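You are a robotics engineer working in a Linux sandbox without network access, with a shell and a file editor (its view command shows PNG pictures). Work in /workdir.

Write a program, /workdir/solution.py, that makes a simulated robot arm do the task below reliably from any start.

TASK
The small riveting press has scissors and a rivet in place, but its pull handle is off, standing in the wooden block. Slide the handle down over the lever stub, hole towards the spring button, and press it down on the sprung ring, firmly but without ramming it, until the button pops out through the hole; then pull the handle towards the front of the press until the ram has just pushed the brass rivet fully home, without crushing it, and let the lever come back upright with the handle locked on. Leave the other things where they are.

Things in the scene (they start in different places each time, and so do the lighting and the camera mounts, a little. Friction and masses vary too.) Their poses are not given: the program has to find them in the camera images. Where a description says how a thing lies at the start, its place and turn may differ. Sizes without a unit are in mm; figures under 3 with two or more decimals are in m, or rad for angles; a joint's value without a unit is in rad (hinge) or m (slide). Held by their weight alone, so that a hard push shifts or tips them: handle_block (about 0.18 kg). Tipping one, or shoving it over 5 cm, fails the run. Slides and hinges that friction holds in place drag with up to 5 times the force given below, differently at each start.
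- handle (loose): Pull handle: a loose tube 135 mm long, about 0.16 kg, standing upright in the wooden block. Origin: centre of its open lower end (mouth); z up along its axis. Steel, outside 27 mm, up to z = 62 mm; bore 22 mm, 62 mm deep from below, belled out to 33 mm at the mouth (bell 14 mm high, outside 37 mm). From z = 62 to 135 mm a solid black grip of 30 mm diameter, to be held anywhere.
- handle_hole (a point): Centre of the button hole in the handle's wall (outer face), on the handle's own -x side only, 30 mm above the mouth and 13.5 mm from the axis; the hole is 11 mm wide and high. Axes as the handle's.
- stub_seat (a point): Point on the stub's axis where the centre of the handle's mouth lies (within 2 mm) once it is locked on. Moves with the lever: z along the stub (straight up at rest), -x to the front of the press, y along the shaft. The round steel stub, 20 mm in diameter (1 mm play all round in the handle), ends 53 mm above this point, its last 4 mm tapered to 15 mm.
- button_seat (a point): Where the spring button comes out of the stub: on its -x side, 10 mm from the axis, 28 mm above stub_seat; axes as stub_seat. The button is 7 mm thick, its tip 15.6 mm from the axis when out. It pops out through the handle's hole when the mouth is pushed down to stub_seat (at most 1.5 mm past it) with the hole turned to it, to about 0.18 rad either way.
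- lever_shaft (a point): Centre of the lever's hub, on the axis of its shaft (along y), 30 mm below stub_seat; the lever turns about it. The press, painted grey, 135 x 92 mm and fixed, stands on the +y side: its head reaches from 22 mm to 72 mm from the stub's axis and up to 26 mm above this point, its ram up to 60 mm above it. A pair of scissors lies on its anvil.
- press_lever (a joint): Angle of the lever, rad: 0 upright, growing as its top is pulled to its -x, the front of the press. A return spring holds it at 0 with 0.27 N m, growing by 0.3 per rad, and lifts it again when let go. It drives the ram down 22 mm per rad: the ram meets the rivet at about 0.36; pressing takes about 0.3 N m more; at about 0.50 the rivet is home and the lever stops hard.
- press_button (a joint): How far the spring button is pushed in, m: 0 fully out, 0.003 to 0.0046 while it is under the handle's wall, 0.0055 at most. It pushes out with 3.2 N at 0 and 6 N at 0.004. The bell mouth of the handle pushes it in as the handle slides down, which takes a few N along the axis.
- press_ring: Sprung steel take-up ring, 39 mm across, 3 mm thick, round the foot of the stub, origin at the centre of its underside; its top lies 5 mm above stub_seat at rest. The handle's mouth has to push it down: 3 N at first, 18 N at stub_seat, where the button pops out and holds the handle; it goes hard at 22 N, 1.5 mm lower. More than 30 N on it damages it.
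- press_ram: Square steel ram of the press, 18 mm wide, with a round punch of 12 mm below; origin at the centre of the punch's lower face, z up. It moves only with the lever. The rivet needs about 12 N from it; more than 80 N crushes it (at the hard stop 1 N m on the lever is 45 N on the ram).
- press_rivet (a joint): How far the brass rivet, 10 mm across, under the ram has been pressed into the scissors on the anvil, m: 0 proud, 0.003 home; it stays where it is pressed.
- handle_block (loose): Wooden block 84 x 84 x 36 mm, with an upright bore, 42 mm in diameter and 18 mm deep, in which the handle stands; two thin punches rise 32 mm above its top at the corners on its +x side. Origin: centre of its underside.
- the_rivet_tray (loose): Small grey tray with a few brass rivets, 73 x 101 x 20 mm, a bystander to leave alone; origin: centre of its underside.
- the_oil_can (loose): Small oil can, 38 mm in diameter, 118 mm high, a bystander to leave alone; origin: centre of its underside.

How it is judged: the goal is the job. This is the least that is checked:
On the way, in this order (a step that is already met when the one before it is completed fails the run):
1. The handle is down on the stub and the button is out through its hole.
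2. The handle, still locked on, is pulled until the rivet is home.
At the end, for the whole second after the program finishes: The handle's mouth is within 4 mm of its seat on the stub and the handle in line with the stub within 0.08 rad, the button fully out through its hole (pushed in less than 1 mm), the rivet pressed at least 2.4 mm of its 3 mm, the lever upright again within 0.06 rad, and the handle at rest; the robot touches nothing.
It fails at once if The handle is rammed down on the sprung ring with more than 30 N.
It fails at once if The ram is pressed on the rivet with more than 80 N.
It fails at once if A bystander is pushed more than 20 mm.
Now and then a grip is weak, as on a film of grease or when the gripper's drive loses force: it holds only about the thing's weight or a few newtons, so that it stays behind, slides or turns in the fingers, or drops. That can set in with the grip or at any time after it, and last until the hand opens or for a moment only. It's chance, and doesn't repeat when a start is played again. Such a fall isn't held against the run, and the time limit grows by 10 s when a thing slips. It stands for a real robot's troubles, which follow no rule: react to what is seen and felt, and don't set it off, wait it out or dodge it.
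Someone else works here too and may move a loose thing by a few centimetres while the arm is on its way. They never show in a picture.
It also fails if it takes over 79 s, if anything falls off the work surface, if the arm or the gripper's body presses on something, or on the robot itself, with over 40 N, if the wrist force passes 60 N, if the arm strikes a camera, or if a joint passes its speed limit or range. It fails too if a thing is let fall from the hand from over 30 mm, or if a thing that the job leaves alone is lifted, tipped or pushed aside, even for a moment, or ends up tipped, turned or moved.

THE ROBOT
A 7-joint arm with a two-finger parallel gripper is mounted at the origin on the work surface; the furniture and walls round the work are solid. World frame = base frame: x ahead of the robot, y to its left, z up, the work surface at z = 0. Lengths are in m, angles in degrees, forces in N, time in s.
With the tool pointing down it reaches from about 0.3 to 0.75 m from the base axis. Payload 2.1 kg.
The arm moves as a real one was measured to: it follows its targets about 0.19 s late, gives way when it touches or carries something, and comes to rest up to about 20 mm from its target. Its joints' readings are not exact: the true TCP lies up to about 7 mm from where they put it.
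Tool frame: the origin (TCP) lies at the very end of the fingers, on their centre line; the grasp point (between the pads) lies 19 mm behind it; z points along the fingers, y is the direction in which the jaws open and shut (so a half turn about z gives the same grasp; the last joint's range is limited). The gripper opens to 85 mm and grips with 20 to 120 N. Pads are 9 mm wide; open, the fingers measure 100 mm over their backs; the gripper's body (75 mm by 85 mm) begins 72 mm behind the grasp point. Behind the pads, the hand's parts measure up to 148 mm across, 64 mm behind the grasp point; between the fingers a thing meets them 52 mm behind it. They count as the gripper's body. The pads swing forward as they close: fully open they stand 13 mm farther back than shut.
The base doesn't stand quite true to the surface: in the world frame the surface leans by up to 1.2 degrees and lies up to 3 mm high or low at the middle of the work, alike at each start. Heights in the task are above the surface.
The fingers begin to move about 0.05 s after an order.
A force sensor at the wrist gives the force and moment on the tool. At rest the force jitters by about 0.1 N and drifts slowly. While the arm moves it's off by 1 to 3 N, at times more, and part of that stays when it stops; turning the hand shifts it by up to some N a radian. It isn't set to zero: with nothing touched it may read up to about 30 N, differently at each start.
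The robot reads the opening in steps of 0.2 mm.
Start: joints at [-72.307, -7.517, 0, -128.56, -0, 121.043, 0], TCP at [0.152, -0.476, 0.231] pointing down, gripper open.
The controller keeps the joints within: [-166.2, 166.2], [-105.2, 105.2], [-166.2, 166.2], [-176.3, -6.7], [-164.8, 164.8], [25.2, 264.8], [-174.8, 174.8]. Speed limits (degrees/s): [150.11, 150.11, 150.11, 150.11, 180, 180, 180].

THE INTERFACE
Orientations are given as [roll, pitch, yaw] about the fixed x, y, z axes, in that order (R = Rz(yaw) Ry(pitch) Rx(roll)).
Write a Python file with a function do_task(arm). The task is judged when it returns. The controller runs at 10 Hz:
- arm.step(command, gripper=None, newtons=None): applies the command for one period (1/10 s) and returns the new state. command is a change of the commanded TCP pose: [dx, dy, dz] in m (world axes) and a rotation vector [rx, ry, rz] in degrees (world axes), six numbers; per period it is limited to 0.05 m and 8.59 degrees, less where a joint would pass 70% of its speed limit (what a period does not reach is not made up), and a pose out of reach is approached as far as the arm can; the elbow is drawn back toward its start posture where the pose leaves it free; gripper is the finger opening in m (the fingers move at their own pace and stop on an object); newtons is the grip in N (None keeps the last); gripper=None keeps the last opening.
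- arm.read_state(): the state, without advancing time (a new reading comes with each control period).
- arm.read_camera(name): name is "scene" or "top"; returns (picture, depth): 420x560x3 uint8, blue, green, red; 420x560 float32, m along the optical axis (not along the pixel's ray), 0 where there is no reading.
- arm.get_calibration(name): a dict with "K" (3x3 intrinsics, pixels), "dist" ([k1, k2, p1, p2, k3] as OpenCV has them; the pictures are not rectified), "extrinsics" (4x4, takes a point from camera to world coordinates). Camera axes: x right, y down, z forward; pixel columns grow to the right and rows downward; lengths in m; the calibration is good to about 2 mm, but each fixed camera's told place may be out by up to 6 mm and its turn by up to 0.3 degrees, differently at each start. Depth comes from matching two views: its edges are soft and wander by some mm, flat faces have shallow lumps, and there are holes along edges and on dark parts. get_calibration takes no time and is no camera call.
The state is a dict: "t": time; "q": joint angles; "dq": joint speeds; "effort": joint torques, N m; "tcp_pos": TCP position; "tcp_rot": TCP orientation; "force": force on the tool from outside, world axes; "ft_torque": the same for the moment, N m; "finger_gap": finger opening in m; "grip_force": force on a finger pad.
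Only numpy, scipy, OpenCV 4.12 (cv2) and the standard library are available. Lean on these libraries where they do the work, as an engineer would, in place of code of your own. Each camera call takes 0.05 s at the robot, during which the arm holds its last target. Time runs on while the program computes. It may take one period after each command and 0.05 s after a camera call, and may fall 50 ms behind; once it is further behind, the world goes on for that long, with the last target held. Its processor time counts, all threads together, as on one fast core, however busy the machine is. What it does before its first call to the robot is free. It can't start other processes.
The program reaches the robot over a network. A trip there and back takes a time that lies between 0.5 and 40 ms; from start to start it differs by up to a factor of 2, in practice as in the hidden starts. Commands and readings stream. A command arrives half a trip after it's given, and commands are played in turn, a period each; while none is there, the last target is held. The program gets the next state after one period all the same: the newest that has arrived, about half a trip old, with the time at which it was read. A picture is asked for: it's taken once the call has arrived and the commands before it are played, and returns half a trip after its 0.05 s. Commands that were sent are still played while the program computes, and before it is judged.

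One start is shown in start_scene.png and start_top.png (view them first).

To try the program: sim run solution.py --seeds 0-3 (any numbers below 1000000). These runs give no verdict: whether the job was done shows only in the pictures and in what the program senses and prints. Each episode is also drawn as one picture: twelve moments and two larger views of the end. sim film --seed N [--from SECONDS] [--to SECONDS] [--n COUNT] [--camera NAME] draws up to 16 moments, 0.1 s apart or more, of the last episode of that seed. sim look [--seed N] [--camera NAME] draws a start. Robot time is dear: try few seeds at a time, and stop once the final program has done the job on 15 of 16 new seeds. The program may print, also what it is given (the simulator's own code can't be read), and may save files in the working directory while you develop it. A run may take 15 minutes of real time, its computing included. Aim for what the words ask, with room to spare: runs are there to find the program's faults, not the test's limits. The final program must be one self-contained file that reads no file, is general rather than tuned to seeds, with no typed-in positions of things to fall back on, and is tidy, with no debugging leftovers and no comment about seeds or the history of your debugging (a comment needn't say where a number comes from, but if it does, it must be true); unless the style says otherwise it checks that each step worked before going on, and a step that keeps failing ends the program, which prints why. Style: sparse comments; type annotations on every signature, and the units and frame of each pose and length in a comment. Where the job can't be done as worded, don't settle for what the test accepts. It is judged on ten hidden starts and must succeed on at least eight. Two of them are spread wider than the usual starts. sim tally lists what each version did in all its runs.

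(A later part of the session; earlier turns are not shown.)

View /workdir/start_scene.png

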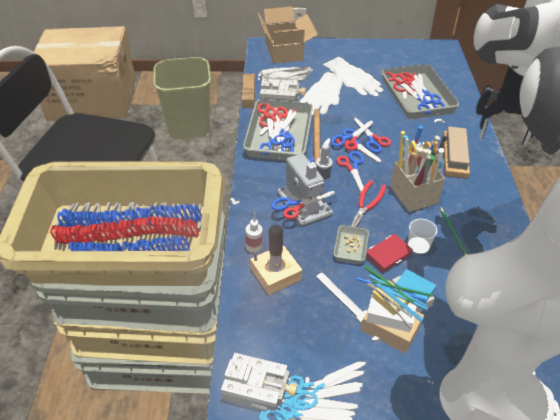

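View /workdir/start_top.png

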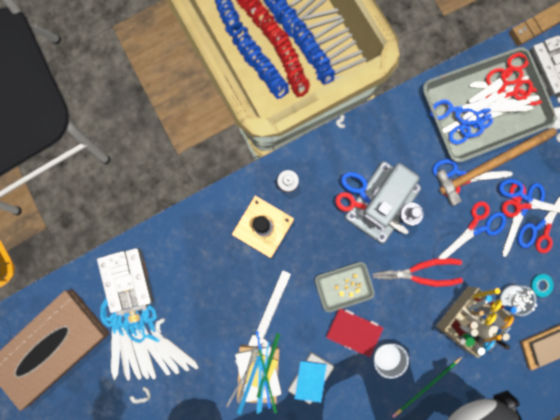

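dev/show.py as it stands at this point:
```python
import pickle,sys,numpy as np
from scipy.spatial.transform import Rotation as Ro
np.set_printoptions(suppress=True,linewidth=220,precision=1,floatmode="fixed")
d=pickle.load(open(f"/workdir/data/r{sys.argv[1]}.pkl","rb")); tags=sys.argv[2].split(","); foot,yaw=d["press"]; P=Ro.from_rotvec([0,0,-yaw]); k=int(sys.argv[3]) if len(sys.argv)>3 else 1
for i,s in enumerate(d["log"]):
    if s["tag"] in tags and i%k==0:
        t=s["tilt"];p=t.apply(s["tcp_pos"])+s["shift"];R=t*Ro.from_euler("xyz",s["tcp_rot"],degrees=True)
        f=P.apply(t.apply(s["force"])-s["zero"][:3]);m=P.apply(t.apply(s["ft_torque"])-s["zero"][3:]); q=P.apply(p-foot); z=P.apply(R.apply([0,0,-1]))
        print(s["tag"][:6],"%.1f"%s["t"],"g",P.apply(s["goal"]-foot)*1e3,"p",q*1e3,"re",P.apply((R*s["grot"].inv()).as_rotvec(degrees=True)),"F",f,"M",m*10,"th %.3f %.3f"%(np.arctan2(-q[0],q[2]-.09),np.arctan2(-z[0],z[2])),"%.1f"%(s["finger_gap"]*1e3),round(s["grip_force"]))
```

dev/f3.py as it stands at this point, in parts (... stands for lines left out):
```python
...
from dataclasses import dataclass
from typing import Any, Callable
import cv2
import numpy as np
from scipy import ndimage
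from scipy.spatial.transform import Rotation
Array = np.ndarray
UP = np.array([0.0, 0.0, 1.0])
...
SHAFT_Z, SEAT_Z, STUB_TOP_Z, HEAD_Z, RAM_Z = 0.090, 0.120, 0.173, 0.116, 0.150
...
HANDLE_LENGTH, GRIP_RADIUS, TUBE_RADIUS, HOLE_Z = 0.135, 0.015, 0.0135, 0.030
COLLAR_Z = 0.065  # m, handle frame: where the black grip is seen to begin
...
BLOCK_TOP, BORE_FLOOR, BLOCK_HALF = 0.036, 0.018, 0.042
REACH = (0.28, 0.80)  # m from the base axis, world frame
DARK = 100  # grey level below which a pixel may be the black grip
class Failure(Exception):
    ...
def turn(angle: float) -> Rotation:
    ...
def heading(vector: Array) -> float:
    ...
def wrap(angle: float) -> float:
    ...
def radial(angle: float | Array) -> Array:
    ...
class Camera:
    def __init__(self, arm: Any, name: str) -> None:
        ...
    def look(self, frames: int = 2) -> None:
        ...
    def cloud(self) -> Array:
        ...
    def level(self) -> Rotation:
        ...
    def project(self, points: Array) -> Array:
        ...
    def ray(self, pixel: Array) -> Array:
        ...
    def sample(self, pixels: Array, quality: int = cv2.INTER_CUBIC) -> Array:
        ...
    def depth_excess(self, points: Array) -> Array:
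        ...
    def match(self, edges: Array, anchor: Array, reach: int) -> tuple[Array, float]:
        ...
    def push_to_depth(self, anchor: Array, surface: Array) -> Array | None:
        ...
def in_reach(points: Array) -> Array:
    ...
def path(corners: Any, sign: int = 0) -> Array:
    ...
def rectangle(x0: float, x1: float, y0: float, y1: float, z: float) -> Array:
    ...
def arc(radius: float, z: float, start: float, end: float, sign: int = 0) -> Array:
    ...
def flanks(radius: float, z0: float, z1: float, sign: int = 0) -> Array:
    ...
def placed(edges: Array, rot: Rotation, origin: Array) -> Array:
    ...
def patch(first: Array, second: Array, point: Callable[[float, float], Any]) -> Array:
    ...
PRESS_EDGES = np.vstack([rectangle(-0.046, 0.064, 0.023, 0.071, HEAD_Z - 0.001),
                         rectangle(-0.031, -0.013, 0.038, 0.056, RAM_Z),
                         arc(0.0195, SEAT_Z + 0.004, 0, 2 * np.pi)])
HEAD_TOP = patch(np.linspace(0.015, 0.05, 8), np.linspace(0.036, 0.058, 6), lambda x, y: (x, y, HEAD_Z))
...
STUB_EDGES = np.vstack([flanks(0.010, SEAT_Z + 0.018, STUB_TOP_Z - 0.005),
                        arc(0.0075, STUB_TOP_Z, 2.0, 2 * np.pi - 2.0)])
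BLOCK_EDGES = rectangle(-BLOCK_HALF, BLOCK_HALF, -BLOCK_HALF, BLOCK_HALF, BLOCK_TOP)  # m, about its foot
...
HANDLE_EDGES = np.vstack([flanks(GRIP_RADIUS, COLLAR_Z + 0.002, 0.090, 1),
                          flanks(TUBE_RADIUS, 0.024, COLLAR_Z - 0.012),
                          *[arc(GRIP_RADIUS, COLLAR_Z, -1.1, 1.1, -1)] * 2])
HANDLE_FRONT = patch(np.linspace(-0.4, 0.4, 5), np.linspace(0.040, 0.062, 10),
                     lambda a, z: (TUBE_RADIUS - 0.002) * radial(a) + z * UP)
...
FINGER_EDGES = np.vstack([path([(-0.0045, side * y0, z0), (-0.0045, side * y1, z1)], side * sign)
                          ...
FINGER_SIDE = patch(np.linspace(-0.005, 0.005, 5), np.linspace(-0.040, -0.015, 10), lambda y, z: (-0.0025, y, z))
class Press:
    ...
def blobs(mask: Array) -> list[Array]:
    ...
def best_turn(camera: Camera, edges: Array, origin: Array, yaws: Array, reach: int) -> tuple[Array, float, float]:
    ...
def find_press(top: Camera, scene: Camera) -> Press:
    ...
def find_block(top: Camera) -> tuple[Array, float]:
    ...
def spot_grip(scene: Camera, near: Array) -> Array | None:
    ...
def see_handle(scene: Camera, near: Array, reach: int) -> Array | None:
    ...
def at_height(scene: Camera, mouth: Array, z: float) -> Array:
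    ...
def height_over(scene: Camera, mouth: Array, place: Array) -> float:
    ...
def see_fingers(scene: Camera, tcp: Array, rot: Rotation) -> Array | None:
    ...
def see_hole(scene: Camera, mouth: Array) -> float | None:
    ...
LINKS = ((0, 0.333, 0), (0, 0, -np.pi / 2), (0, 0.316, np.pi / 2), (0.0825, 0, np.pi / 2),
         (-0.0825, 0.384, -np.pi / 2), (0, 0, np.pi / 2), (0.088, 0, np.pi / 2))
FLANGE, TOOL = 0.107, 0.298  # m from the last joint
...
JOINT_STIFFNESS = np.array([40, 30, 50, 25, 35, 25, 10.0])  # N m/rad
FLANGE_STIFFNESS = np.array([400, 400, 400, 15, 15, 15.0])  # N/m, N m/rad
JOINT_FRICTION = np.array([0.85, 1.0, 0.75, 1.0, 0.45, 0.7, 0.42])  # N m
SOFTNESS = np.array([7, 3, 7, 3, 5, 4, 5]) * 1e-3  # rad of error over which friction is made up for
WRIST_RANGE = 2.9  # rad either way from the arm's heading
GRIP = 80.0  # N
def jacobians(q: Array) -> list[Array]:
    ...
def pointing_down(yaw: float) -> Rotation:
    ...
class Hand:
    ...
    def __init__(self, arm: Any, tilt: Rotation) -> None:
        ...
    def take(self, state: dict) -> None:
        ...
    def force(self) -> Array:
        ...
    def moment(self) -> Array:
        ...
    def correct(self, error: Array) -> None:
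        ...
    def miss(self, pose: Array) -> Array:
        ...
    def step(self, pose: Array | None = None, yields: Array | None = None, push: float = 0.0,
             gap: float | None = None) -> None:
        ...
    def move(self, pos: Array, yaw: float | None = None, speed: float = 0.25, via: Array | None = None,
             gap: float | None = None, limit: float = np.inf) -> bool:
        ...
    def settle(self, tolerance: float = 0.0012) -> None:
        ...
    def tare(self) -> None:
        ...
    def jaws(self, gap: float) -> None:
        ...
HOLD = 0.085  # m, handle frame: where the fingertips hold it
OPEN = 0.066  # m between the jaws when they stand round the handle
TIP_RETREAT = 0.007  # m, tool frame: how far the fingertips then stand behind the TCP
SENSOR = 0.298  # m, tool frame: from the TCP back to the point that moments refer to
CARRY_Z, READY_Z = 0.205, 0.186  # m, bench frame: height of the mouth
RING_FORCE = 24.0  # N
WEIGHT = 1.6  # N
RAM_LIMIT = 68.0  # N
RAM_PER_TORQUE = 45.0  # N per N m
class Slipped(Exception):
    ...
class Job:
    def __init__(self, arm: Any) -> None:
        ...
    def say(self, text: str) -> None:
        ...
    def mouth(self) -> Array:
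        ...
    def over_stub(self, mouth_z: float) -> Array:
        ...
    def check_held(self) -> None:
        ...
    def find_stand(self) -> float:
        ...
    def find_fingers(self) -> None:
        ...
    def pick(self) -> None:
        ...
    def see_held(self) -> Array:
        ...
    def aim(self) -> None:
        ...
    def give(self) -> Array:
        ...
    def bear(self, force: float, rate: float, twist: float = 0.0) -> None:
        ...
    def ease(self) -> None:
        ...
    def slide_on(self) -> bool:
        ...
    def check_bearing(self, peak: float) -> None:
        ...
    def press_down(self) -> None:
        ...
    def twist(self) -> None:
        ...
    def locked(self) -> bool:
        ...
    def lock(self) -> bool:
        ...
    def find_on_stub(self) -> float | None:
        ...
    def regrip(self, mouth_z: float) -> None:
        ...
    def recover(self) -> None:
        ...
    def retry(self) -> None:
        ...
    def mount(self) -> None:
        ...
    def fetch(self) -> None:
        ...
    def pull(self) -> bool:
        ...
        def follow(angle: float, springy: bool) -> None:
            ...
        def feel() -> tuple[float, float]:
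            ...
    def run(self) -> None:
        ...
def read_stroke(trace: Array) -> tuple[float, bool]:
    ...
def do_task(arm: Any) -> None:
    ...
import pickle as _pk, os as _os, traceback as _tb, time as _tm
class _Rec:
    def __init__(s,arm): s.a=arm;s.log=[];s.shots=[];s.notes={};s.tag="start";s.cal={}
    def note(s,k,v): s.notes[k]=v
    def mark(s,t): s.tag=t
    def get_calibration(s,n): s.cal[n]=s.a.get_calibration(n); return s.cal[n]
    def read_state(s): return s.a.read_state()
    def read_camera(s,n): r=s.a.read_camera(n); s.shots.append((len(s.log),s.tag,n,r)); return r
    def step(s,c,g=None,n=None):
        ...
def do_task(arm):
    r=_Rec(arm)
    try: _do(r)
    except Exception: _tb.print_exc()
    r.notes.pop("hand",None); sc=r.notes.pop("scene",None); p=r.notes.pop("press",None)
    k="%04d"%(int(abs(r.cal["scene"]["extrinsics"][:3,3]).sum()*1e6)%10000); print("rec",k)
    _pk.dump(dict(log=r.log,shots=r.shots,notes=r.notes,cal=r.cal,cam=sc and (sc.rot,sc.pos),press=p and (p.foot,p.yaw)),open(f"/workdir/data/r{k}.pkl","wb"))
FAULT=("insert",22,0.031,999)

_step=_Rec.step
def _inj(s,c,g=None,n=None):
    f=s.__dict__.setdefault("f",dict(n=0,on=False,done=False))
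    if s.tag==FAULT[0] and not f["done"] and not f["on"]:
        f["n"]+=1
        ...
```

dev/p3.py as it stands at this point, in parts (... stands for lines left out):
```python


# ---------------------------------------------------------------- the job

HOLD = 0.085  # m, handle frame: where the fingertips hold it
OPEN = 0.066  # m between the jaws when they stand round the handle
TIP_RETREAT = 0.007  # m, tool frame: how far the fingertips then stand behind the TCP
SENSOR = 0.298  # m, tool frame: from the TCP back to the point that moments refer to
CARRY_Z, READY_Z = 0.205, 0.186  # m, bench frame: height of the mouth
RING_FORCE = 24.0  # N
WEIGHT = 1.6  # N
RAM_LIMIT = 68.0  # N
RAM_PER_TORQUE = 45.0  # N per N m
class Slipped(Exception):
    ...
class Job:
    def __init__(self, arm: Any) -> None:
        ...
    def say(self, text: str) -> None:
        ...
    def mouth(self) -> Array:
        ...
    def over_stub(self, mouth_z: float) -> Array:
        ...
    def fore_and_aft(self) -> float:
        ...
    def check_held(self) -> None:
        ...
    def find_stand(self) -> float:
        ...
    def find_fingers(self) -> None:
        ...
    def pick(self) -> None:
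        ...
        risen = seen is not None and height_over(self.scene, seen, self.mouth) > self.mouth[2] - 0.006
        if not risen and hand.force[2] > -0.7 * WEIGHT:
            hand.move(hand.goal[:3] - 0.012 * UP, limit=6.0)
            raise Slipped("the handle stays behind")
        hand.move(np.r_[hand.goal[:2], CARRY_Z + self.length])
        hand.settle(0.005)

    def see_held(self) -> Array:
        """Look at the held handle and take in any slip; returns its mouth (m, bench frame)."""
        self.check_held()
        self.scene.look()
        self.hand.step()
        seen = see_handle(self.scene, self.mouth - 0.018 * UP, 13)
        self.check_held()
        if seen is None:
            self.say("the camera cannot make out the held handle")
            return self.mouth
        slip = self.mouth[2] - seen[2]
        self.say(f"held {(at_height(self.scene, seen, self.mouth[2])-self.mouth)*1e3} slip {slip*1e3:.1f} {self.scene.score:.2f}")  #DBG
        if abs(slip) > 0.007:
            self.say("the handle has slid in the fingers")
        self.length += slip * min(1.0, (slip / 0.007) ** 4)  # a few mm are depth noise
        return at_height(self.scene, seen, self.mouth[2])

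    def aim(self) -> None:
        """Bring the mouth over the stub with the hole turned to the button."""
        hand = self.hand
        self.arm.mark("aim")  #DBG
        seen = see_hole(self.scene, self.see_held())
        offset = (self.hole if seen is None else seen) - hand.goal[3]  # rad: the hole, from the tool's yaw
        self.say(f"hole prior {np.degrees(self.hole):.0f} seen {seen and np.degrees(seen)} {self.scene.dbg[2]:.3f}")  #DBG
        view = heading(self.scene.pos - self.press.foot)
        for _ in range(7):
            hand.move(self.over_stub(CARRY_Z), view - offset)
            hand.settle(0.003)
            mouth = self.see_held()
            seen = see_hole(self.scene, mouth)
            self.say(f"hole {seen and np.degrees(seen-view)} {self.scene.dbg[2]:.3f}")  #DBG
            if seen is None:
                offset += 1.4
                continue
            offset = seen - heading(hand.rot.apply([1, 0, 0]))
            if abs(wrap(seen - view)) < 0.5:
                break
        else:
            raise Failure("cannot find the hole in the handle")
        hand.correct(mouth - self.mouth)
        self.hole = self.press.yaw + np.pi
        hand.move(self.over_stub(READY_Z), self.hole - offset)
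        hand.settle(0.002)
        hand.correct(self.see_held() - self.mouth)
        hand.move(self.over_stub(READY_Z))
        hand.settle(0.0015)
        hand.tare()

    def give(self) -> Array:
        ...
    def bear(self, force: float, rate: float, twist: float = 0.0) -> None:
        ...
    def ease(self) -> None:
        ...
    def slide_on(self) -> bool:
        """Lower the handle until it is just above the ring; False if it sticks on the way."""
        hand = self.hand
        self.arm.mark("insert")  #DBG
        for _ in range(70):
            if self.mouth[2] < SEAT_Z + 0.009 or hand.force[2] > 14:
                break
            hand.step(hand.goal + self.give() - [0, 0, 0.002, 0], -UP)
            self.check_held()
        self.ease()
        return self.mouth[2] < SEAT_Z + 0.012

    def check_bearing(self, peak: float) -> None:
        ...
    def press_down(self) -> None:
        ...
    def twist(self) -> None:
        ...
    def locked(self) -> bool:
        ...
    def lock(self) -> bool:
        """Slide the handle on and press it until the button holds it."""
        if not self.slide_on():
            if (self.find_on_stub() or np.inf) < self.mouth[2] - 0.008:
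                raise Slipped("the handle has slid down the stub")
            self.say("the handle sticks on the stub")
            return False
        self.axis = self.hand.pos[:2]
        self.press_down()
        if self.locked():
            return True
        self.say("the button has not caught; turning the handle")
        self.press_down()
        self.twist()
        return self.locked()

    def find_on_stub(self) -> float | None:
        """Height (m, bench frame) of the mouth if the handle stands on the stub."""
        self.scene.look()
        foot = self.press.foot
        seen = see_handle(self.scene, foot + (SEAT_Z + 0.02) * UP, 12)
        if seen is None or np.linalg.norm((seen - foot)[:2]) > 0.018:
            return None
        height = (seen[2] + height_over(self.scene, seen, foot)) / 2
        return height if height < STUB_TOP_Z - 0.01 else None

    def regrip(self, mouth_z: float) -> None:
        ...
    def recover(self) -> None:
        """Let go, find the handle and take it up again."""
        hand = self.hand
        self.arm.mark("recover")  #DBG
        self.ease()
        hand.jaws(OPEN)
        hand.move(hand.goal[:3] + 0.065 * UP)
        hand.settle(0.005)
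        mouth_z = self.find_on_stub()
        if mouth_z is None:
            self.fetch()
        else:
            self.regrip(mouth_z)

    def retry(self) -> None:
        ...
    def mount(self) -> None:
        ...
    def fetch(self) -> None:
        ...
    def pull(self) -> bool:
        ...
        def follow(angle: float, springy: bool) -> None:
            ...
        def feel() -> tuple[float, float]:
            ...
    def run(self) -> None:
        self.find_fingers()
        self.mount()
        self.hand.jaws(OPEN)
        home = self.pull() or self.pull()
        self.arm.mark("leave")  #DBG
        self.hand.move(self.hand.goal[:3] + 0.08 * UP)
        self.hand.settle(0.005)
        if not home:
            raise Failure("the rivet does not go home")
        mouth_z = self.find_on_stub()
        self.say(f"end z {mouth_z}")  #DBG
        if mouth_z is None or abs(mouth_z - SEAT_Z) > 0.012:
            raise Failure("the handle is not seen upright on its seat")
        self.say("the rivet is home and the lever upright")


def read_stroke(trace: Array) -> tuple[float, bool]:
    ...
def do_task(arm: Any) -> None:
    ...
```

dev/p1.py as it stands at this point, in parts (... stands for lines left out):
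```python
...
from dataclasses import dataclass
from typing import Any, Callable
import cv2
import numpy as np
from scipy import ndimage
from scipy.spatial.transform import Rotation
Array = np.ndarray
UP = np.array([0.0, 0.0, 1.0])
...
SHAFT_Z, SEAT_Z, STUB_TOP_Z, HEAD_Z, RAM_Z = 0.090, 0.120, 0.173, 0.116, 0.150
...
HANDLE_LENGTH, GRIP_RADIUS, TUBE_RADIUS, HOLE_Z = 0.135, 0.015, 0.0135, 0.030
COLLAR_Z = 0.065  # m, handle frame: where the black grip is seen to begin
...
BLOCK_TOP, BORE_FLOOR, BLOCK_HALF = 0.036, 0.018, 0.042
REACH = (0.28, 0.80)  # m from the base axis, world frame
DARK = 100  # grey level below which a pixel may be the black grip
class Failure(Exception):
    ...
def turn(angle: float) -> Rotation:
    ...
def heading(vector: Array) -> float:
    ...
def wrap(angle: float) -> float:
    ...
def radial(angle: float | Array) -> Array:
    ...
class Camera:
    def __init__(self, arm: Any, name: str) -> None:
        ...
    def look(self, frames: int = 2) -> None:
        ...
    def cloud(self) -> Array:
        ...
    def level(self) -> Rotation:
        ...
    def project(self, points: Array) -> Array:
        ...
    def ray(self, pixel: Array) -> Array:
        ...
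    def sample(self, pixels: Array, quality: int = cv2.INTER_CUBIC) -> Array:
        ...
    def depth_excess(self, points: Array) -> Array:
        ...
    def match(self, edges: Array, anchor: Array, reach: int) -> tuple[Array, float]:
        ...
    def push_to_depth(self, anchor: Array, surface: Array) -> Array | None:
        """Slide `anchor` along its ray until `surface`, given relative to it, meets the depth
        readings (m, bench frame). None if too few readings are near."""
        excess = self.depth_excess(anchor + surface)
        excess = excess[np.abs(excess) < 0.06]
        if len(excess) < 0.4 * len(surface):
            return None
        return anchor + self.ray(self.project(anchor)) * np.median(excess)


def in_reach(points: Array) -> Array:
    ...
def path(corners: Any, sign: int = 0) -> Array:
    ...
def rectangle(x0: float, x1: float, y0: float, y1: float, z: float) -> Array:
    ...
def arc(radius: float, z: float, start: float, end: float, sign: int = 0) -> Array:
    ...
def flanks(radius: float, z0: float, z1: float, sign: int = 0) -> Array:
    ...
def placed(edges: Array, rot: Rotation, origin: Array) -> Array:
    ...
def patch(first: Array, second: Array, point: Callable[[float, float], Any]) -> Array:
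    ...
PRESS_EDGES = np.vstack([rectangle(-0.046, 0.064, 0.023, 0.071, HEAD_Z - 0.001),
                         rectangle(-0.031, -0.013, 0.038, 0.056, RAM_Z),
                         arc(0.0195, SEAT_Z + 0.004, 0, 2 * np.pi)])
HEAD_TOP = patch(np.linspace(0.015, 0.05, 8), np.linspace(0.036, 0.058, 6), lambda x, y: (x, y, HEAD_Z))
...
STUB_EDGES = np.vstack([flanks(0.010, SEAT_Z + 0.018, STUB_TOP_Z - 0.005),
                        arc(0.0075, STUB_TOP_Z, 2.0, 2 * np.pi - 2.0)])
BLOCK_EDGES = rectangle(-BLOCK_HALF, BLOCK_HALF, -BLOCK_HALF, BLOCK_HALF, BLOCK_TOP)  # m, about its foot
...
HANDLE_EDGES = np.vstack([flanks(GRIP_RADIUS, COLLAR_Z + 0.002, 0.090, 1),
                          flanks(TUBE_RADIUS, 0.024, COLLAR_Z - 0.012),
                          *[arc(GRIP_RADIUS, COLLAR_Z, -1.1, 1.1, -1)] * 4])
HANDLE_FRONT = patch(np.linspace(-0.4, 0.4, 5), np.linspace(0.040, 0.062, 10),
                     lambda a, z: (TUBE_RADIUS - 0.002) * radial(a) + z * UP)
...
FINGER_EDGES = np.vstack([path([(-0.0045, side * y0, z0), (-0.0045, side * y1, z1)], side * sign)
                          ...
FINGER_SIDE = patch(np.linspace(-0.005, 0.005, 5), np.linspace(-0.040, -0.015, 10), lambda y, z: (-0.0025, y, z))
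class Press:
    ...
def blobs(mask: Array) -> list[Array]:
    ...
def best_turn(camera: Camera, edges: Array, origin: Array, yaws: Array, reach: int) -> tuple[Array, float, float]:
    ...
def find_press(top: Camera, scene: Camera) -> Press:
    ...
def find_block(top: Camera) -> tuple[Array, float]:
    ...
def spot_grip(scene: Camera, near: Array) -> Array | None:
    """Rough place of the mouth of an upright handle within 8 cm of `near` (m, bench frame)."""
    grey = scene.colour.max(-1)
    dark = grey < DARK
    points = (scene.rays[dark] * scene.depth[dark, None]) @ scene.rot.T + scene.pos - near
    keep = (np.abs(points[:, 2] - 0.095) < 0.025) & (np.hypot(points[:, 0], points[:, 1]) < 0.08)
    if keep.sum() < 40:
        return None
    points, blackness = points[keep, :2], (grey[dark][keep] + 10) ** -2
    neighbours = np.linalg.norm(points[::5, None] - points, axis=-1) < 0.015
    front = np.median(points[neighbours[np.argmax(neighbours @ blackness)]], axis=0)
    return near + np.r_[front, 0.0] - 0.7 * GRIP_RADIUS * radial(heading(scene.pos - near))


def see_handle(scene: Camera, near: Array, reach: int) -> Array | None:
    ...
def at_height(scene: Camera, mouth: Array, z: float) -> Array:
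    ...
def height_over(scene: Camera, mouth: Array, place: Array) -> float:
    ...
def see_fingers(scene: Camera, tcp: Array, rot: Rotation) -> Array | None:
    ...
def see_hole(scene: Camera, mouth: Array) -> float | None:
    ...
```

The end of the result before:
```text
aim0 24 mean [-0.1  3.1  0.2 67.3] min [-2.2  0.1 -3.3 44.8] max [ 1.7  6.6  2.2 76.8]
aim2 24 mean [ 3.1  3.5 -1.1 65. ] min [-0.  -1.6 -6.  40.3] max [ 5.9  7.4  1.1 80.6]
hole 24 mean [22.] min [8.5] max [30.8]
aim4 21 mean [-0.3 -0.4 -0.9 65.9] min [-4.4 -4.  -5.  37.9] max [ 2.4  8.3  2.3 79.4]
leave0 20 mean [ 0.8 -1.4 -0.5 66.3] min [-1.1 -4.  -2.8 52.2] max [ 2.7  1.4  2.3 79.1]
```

```bash
cd /workdir/dev; mk(){ (cat p1.py p2.py p3.py rec.py; echo "FAULT=$2"; cat inj.py) > $1; }
mk f1.py '("insert",22,0.031,999)'; mk f2.py '("aim",3,0.031,999)'
cat p1.py p2.py p3.py rec.py | sed 's/seen = see_hole(self.scene, self.see_held())/self.see_held(); seen = see_hole(self.scene, self.mouth) and None; self.hole += 2.6/' > f3.py
cat p1.py p2.py p3.py rec.py | sed 's/        hand.move(self.over_stub(READY_Z))/        self.k=getattr(self,"k",0)+1; hand.move(self.over_stub(READY_Z)+[0,0.014*(self.k==1),0])/' > f4.py
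cd ..; for a in "1 23" "2 25" "3 26" "4 27"; do set -- $a; sim run dev/f$1.py --seeds $2 | grep -v "printed"; done
```

```text
seed 23: ran (31.64 s, 0.09 s of it while the program computed)
  peaks (forces smoothed over 0.04 s; joint_speed as a share of its limit): {'wrist_N': 12.26, 'joint_speed': 0.38}
      5.2 s: fingers [-6.9  4.2 -1.8] 0.71
     13.1 s: lifted -1.4993668466846757 [-0.1  0.2 -2.2]
     15.3 s: held [-0.9  3.3  0. ] slip -0.8 0.67
     15.3 s: hole prior -169 seen 183.03116987864135 0.118
     17.9 s: held [1.7 6.  0. ] slip 1.6 0.66
     17.9 s: hole 6.069930201799383 0.283
     19.9 s: held [-0.3 -2.8  0. ] slip -0.3 0.60
    INJECT ('insert', 22, 0.031, 999)
     25.4 s: the fingers slide down the handle
    Stopped: cannot get the fingers round the handle on the stub
    rec 1998
seed 23 drawn, picture: /workdir/pics/film_37_23.png
1 run
seed 25: ran (34.37 s, 0.12 s of it while the program computed)
  peaks (forces smoothed over 0.04 s; joint_speed as a share of its limit): {'wrist_N': 2.38, 'joint_speed': 0.38}
      5.2 s: fingers [-12.2   1.4  -0.7] 0.70
     13.1 s: lifted 0.4762365298429556 [-0.5 -0.  -2.5]
     15.4 s: held [1.8 2.  0. ] slip 0.3 0.69
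     15.4 s: hole prior -172 seen None 0.018
    INJECT ('aim', 3, 0.031, 999)
     17.9 s: the camera cannot make out the held handle
     17.9 s: hole -40.16609994897984 0.175
     19.5 s: the camera cannot make out the held handle
     19.5 s: hole -47.41294087069632 0.256
     21.1 s: the camera cannot make out the held handle
     21.1 s: hole -48.75974276167297 0.216
     22.6 s: the camera cannot make out the held handle
     22.6 s: hole -53.804726886364186 0.248
     29.5 s: the camera cannot make out the held handle
     29.5 s: hole -56.476172709177845 0.108
     31.4 s: the camera cannot make out the held handle
     31.4 s: hole -51.402740104815145 0.272
     33.0 s: the camera cannot make out the held handle
     33.0 s: hole -46.85324441514248 0.249
    Stopped: cannot find the hole in the handle
    rec 1186
seed 25 drawn, picture: /workdir/pics/film_38_25.png
1 run
seed 26: ran (56.78 s, 0.09 s of it while the program computed)
  peaks (forces smoothed over 0.04 s; joint_speed as a share of its limit): {'wrist_N': 22.5, 'joint_speed': 0.38}
      5.6 s: fingers [-3.7 14.6 -3.4] 0.62
     13.8 s: lifted 0.9172607697958829 [ 0.3  0.4 -2.1]
     16.0 s: held [0.8 1.1 0. ] slip -0.0 0.75
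     16.0 s: hole prior 309 seen None 0.195
     21.2 s: held [0.9 1.8 0. ] slip -0.2 0.78
     21.2 s: hole None 0.013
     27.8 s: held [2.2 5.  0. ] slip 1.0 0.78
     27.8 s: hole None 0.021
     30.1 s: held [3.1 4.3 0. ] slip 0.9 0.79
     30.1 s: hole 45.533822256596636 0.172
     31.6 s: held [3.9 4.1 0. ] slip 1.7 0.72
     31.6 s: hole 2.3987157225479407 0.212
     33.4 s: held [-1.3 -1.   0. ] slip -0.2 0.72
     40.7 s: test rise 3.7 tension 6.3 bottom 118.0 xy [0.3 0.1]
     40.8 s: the handle is locked on
     51.0 s: lever at 0.54 rad, 24 N on the ram
     55.3 s: end z 0.12071370009236741
     55.3 s: the rivet is home and the lever upright
    rec 2582
seed 26 drawn, picture: /workdir/pics/film_39_26.png
1 run
seed 27: ran (51.53 s, 0.09 s of it while the program computed)
  peaks (forces smoothed over 0.04 s; joint_speed as a share of its limit): {'wrist_N': 21.9, 'joint_speed': 0.38}
      5.8 s: fingers [-2.2 12.3  0.4] 0.64
     13.7 s: lifted 3.3108964720139147 [ 0.   0.5 -2.1]
     15.9 s: held [1.1 0.5 0. ] slip -2.6 0.67
     15.9 s: hole prior -176 seen 167.84006834753413 0.202
     18.8 s: held [5.6 1.4 0. ] slip -0.3 0.71
     18.8 s: hole 2.002821777945698 0.238
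     21.0 s: held [-0.8 -0.5  0. ] slip -0.0 0.76
     24.4 s: the handle sticks on the stub
     25.5 s: held [-3.5  6.   0. ] slip 4.5 0.69
     25.5 s: hole prior 139 seen 138.68118455070646 0.173
     26.8 s: held [ 0.2 -0.6  0. ] slip -0.4 0.73
     26.8 s: hole -3.0989667341320883 0.247
     28.3 s: held [ 0.2 -0.5  0. ] slip -0.5 0.76
     35.5 s: test rise 3.6 tension 7.0 bottom 116.5 xy [ 0.9 -1.2]
     35.6 s: the handle is locked on
     45.7 s: lever at 0.52 rad, 24 N on the ram
     50.0 s: end z 0.12024783876998402
     50.0 s: the rivet is home and the lever upright
    rec 3171
seed 27 drawn, picture: /workdir/pics/film_40_27.png
1 run
```

```bash
cd /workdir; python3 dev/show.py 1998 recover,regrip 2 | cut -c1-180; sim film --seed 25 --from 15.4 --to 18.4 --n 8; sim film --seed 23 --from 26 --to 31 --n 8
```

View /workdir/pics/film_38_25.png

```text
recove 25.5 g [  0.2  -0.8 199.5] p [ -8.7  -0.8 194.7] re [-0.0  1.8  0.1] F [ 0.2 -0.4  2.6] M [-1.7 -0.2 -0.1] th 0.083 -0.032 31.0 0
recove 25.7 g [  0.2  -0.8 199.5] p [ -3.9   0.0 196.0] re [-0.0  0.9  0.1] F [ 0.0 -0.0  1.0] M [ 0.1 -0.1  0.1] th 0.037 -0.016 48.3 0
recove 25.9 g [  0.2  -0.8 199.5] p [  0.9   0.6 203.7] re [-0.0  0.0  0.2] F [-1.1  0.7  0.7] M [0.0 0.3 0.1] th -0.008 -0.001 65.9 0
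recove 26.1 g [  0.2  -0.8 201.8] p [  3.0  -0.0 205.1] re [-0.0 -0.4  0.1] F [ 0.2 -0.3  0.7] M [0.1 0.1 0.0] th -0.026 0.007 65.9 0
recove 26.3 g [  0.2  -0.8 216.4] p [  3.3  -0.5 205.6] re [-0.0 -0.5  0.1] F [-0.5 -0.3  0.7] M [-0.2  0.4  0.2] th -0.028 0.009 65.9 0
recove 26.5 g [  0.2  -0.8 237.4] p [  4.5  -0.2 216.3] re [ 0.0 -0.6  0.1] F [-0.6 -0.5  0.6] M [0.1 0.3 0.3] th -0.036 0.011 65.9 0
recove 26.7 g [  0.2  -0.8 256.3] p [  4.6   0.1 238.6] re [ 0.1 -0.7  0.0] F [ 0.7 -0.8  0.9] M [0.1 0.1 0.1] th -0.031 0.011 65.9 0
recove 26.9 g [  0.2  -0.8 264.5] p [  4.1   0.1 260.0] re [ 0.1 -0.8  0.0] F [0.0 0.3 0.5] M [-0.0  0.2  0.1] th -0.024 0.014 65.9 0
recove 27.1 g [  0.2  -0.8 264.5] p [  3.5   0.0 269.0] re [ 0.1 -0.8  0.0] F [-0.1  0.2  1.5] M [-0.1  0.3  0.1] th -0.019 0.015 65.9 0
recove 27.3 g [  0.2  -0.8 264.5] p [  2.1  -0.1 268.3] re [ 0.1 -0.6  0.0] F [-0.0  0.1  1.0] M [0.0 0.3 0.1] th -0.012 0.010 65.9 0
recove 27.5 g [  0.2  -0.8 264.5] p [  1.6  -0.3 267.5] re [ 0.1 -0.4  0.0] F [0.4 0.1 1.2] M [-0.1  0.1  0.1] th -0.009 0.007 65.9 0
regrip 27.8 g [  0.3  -0.8 264.5] p [  1.5  -0.5 266.3] re [ 0.0 -0.3 -3.1] F [-0.1  0.0  1.4] M [ 0.1  0.2 -0.0] th -0.009 0.005 65.9 0
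regrip 28.0 g [  0.3  -0.9 264.5] p [  1.5  -0.2 266.3] re [-0.0 -0.3 -8.7] F [ 0.5 -0.1  0.8] M [ 0.1  0.1 -0.1] th -0.008 0.005 65.9 0
regrip 28.2 g [  0.3  -0.9 264.5] p [  1.5  -0.4 266.3] re [  0.0  -0.3 -12.3] F [-0.2  0.5  0.8] M [ 0.1  0.1 -0.6] th -0.008 0.005 65.9 0
regrip 28.4 g [  0.3  -1.0 264.5] p [  1.5  -0.8 266.3] re [  0.1  -0.3 -14.0] F [-1.4 -1.8  1.0] M [-0.1 -0.1 -1.2] th -0.008 0.005 65.9 0
regrip 28.6 g [  0.3  -1.1 264.5] p [  1.5  -1.2 266.3] re [  0.1  -0.3 -13.9] F [-2.7 -3.5  0.8] M [-0.0 -0.2 -2.2] th -0.008 0.005 65.9 0
regrip 28.8 g [  0.4  -1.1 264.5] p [  1.4  -1.1 266.2] re [  0.1  -0.3 -11.8] F [-3.5 -4.1  1.3] M [ 0.2 -0.3 -3.8] th -0.008 0.005 65.9 0
regrip 29.0 g [  0.4  -1.2 264.5] p [  1.2  -1.2 265.9] re [ 0.1 -0.2 -7.8] F [-4.2 -4.1  1.5] M [ 0.1 -0.3 -5.1] th -0.007 0.004 65.9 0
regrip 29.2 g [  0.4  -1.2 264.5] p [  1.2  -1.2 265.9] re [ 0.0 -0.2 -2.7] F [-4.0 -5.0  1.5] M [ 0.3 -0.2 -5.9] th -0.007 0.004 65.9 0
regrip 29.4 g [  0.4  -1.2 264.5] p [  1.2  -0.8 265.9] re [-0.1 -0.2 -1.0] F [-3.9 -5.3  0.9] M [ 0.3 -0.3 -6.1] th -0.007 0.004 65.9 0
regrip 29.6 g [  0.4  -1.2 264.5] p [  0.9  -0.6 265.6] re [-0.1 -0.2 -0.5] F [-3.2 -5.4  0.9] M [ 0.3 -0.4 -6.2] th -0.005 0.004 65.9 0
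regrip 29.8 g [  0.4  -1.2 262.5] p [  0.9  -0.6 265.5] re [-0.1 -0.2 -0.2] F [-0.1  0.2  0.2] M [-0.1 -0.0 -0.1] th -0.005 0.003 65.9 0
regrip 30.0 g [  0.4  -1.2 250.2] p [  0.5  -0.6 263.0] re [-0.1 -0.2 -0.2] F [ 0.5 -0.8  3.4] M [-0.6 -2.7  0.0] th -0.003 0.004 65.9 2
regrip 30.2 g [  0.4  -1.2 235.3] p [  4.2  -0.7 260.3] re [-0.1 -1.1 -0.2] F [-0.9 -0.8  9.7] M [-1.1 -2.2 -0.2] th -0.025 0.019 65.9 5
picture: /workdir/pics/part_0_25.png
picture: /workdir/pics/part_1_23.png
```

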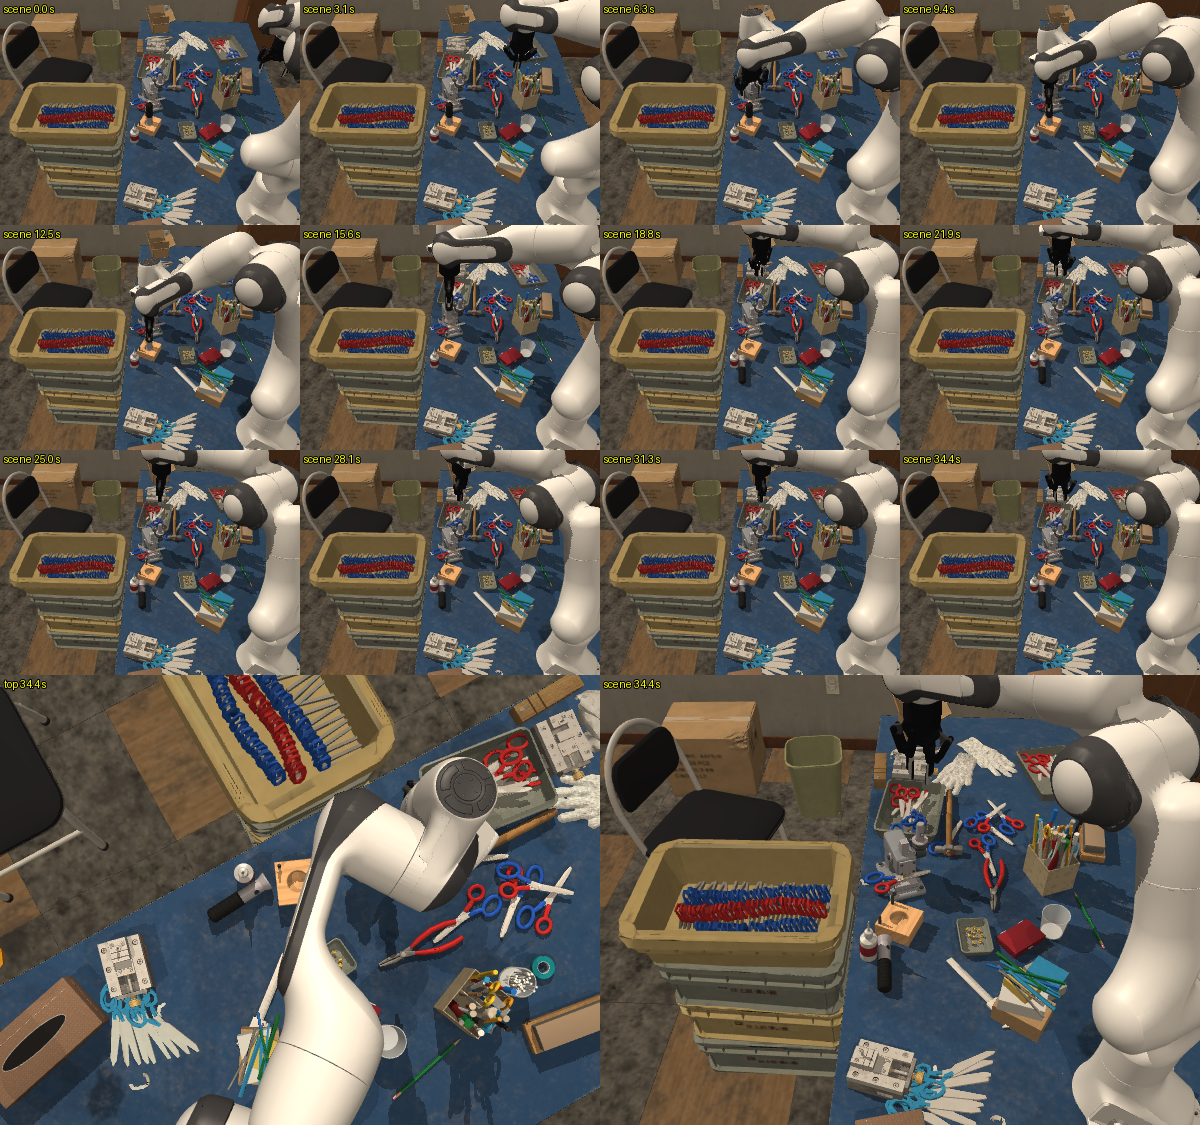

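```bash
cd /workdir/dev; python3 - <<'E'
def rep(a,b):
    global s
    assert a in s,a
    s=s.replace(a,b)
s=open("p3.py").read()
a=s.index("    def find_on_stub");b=s.index("    def retry")
s=s[:a]+'''    def find_on_stub(self) -> Array | None:
        """The point under the grip, at the mouth's height (m, bench frame), if the handle is on the stub."""
        self.scene.look()
        foot = self.press.foot
        seen = see_handle(self.scene, foot + (SEAT_Z + 0.02) * UP, 12)
        if seen is None or np.linalg.norm((seen - foot)[:2]) > 0.018 or seen[2] > STUB_TOP_Z - 0.01:
            return None
        self.say(f"on stub {(seen-foot)*1e3} {height_over(self.scene, seen, foot):.4f} {self.scene.score:.2f}")  #DBG
        if seen[2] > SEAT_Z + 0.012:  # resting on the button, it leans
            return np.r_[foot[:2] + 1.6 * (seen - foot)[:2], seen[2]]
        return np.r_[self.axis, height_over(self.scene, seen, foot)]

    def regrip(self, place: Array) -> None:
        """Take a fresh grip on the handle that stands on the stub at `place` (m, bench frame)."""
        hand = self.hand
        self.arm.mark("regrip")  #DBG
        hand.move(np.r_[place[:2], hand.goal[2]], self.fore_and_aft())
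        hand.settle(0.003)
        hand.tare()
        if not hand.move(place + HOLD * UP, speed=0.1, limit=8.0):
            raise Slipped("a finger has met the handle")
        hand.settle()
        hand.tare()
        hand.zero[2] -= WEIGHT
        hand.jaws(0.0)
        self.check_held()
        self.length = hand.pos[2] - place[2]
        hand.move(np.r_[self.axis, hand.goal[2]])

    def recover(self) -> None:
        """Let go, find the handle and take it up again."""
        hand = self.hand
        self.arm.mark("recover")  #DBG
        self.ease()
        hand.jaws(WIDE)
        hand.move(np.r_[hand.goal[:2], min(hand.goal[2] + 0.075, CARRY_Z + HOLD)])
        hand.settle(0.005)
        place = self.find_on_stub()
        if place is None:
            self.fetch()
        else:
            self.regrip(place)

'''+s[b:]
rep('''            if (self.find_on_stub() or np.inf) < self.mouth[2] - 0.008:
''','''            place = self.find_on_stub()
            if place is not None and place[2] < self.mouth[2] - 0.008:
''')
rep('''        mouth_z = self.find_on_stub()
        self.say(f"end z {mouth_z}")  #DBG
        if mouth_z is None or abs(mouth_z - SEAT_Z) > 0.012:''','''        place = self.find_on_stub()
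        if place is None or abs(place[2] - SEAT_Z) > 0.012:''')
rep("TIP_RETREAT = ","WIDE = 0.085  # m between the jaws, fully open\nTIP_RETREAT = ")
rep('''    def see_held(self) -> Array:
        """Look at the held handle and take in any slip; returns its mouth (m, bench frame)."""''','''    def see_held(self) -> float | None:
        """Look at the held handle and take in where it is; returns the hole's heading (rad, bench
        frame) if the hole shows."""''')
rep("            return self.mouth\n","            return None\n")
rep("        return at_height(self.scene, seen, self.mouth[2])\n","""        self.hand.correct(at_height(self.scene, seen, self.mouth[2]) - self.mouth)
        return see_hole(self.scene, self.mouth)
""")
rep("seen = see_hole(self.scene, self.see_held())","seen = self.see_held()")
rep('''            mouth = self.see_held()
            seen = see_hole(self.scene, mouth)
''','''            seen = self.see_held()
''')
rep("        hand.correct(mouth - self.mouth)\n","")
rep("        hand.correct(self.see_held() - self.mouth)\n","        self.see_held()\n")
open("p3.py","w").write(s)
E
mk(){ (cat p1.py p2.py p3.py rec.py; echo "FAULT=$2"; cat inj.py) > $1; }
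mk f1.py '("insert",22,0.031,999)'; mk f2.py '("test",2,0.0299,999)'
cd ..; sim run dev/f1.py --seeds 23,28 | grep -v "printed"; sim run dev/f2.py --seeds 29 | grep -v "printed"
```

```text
seed 23: ran (51.38 s, 0.1 s of it while the program computed)
  peaks (forces smoothed over 0.04 s; joint_speed as a share of its limit): {'wrist_N': 23.4, 'joint_speed': 0.38}
      5.2 s: fingers [-7.1  4.5 -1.4] 0.71
     13.1 s: lifted -1.499899027041278 [-0.1  0.3 -2. ]
     15.3 s: held [-0.6  2.9  0. ] slip -1.0 0.67
     15.3 s: hole prior -169 seen 182.9422911377165 0.117
     17.9 s: held [2.5 3.5 0. ] slip 2.5 0.66
     17.9 s: hole 6.965839683535356 0.284
     19.9 s: held [-0.3 -3.4  0. ] slip 0.1 0.60
    INJECT ('insert', 22, 0.031, 999)
     25.3 s: the fingers slide down the handle
     27.5 s: on stub [  9.4  -4.  140. ] 0.1465 0.64
     36.9 s: test rise 3.3 tension 7.1 bottom 120.4 xy [ 3.1 -0.3]
     37.0 s: the handle is locked on
     45.6 s: lever at 0.55 rad, 24 N on the ram
     49.9 s: on stub [  1.2  -1.5 120.4] 0.1220 0.72
     49.9 s: the rivet is home and the lever upright
    rec 1998
seed 28: ran (52.07 s, 0.1 s of it while the program computed)
  peaks (forces smoothed over 0.04 s; joint_speed as a share of its limit): {'wrist_N': 22.42, 'joint_speed': 0.37}
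      6.0 s: fingers [-8.9  9.5  2.7] 0.56
     13.8 s: lifted 1.5065004853703767 [ 0.3 -0.3 -1.9]
     16.1 s: held [1.4 0.9 0. ] slip -0.4 0.57
     16.1 s: hole prior 156 seen 159.65266001320623 0.166
     18.7 s: held [2.2 4.  0. ] slip 2.4 0.57
     18.7 s: hole -2.3668945528720426 0.209
     20.9 s: held [-0.5 -2.3  0. ] slip 1.6 0.64
    INJECT ('insert', 22, 0.031, 999)
     26.6 s: the fingers slide down the handle
     28.8 s: on stub [  9.5  -3.7 140.3] 0.1472 0.51
     37.6 s: test rise 3.3 tension 7.0 bottom 121.3 xy [4.1 1. ]
     37.7 s: the handle is locked on
     46.3 s: lever at 0.52 rad, 24 N on the ram
     50.6 s: on stub [  1.2  -1.3 119. ] 0.1206 0.55
     50.6 s: the rivet is home and the lever upright
    rec 0959
seed 23 drawn, picture: /workdir/pics/film_42_23.png
seed 28 drawn, picture: /workdir/pics/film_42_28.png
2 run
seed 29: ran (55.09 s, 0.1 s of it while the program computed)
  peaks (forces smoothed over 0.04 s; joint_speed as a share of its limit): {'wrist_N': 23.9, 'joint_speed': 0.37}
      5.6 s: fingers [ 3.  -2.9 -0.4] 0.67
     13.5 s: lifted 0.5023689917545253 [ 0.4 -0.2 -2.2]
     15.7 s: held [0.3 2.3 0. ] slip -2.7 0.68
     15.7 s: hole prior -155 seen 178.6703423892604 0.120
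     19.5 s: held [ 5.8 -1.2  0. ] slip -0.9 0.70
     19.5 s: hole 8.327361765696581 0.243
     20.9 s: held [-1.7  2.4  0. ] slip -0.6 0.61
    INJECT ('test', 2, 0.0299, 999)
     29.4 s: test rise 12.6 tension 1.2 bottom 116.3 xy [5.2 0.1]
     29.5 s: the button has not caught; turning the handle
     30.9 s: the fingers slide down the handle
     33.5 s: on stub [ -0.9   1.5 121.7] 0.1202 0.71
     41.1 s: test rise 3.7 tension 7.0 bottom 117.1 xy [1.1 1.2]
     41.2 s: the handle is locked on
     49.3 s: lever at 0.52 rad, 24 N on the ram
     53.6 s: on stub [ -0.    2.1 123.5] 0.1218 0.72
     53.6 s: the rivet is home and the lever upright
    rec 2309
seed 29 drawn, picture: /workdir/pics/film_43_29.png
1 run
```

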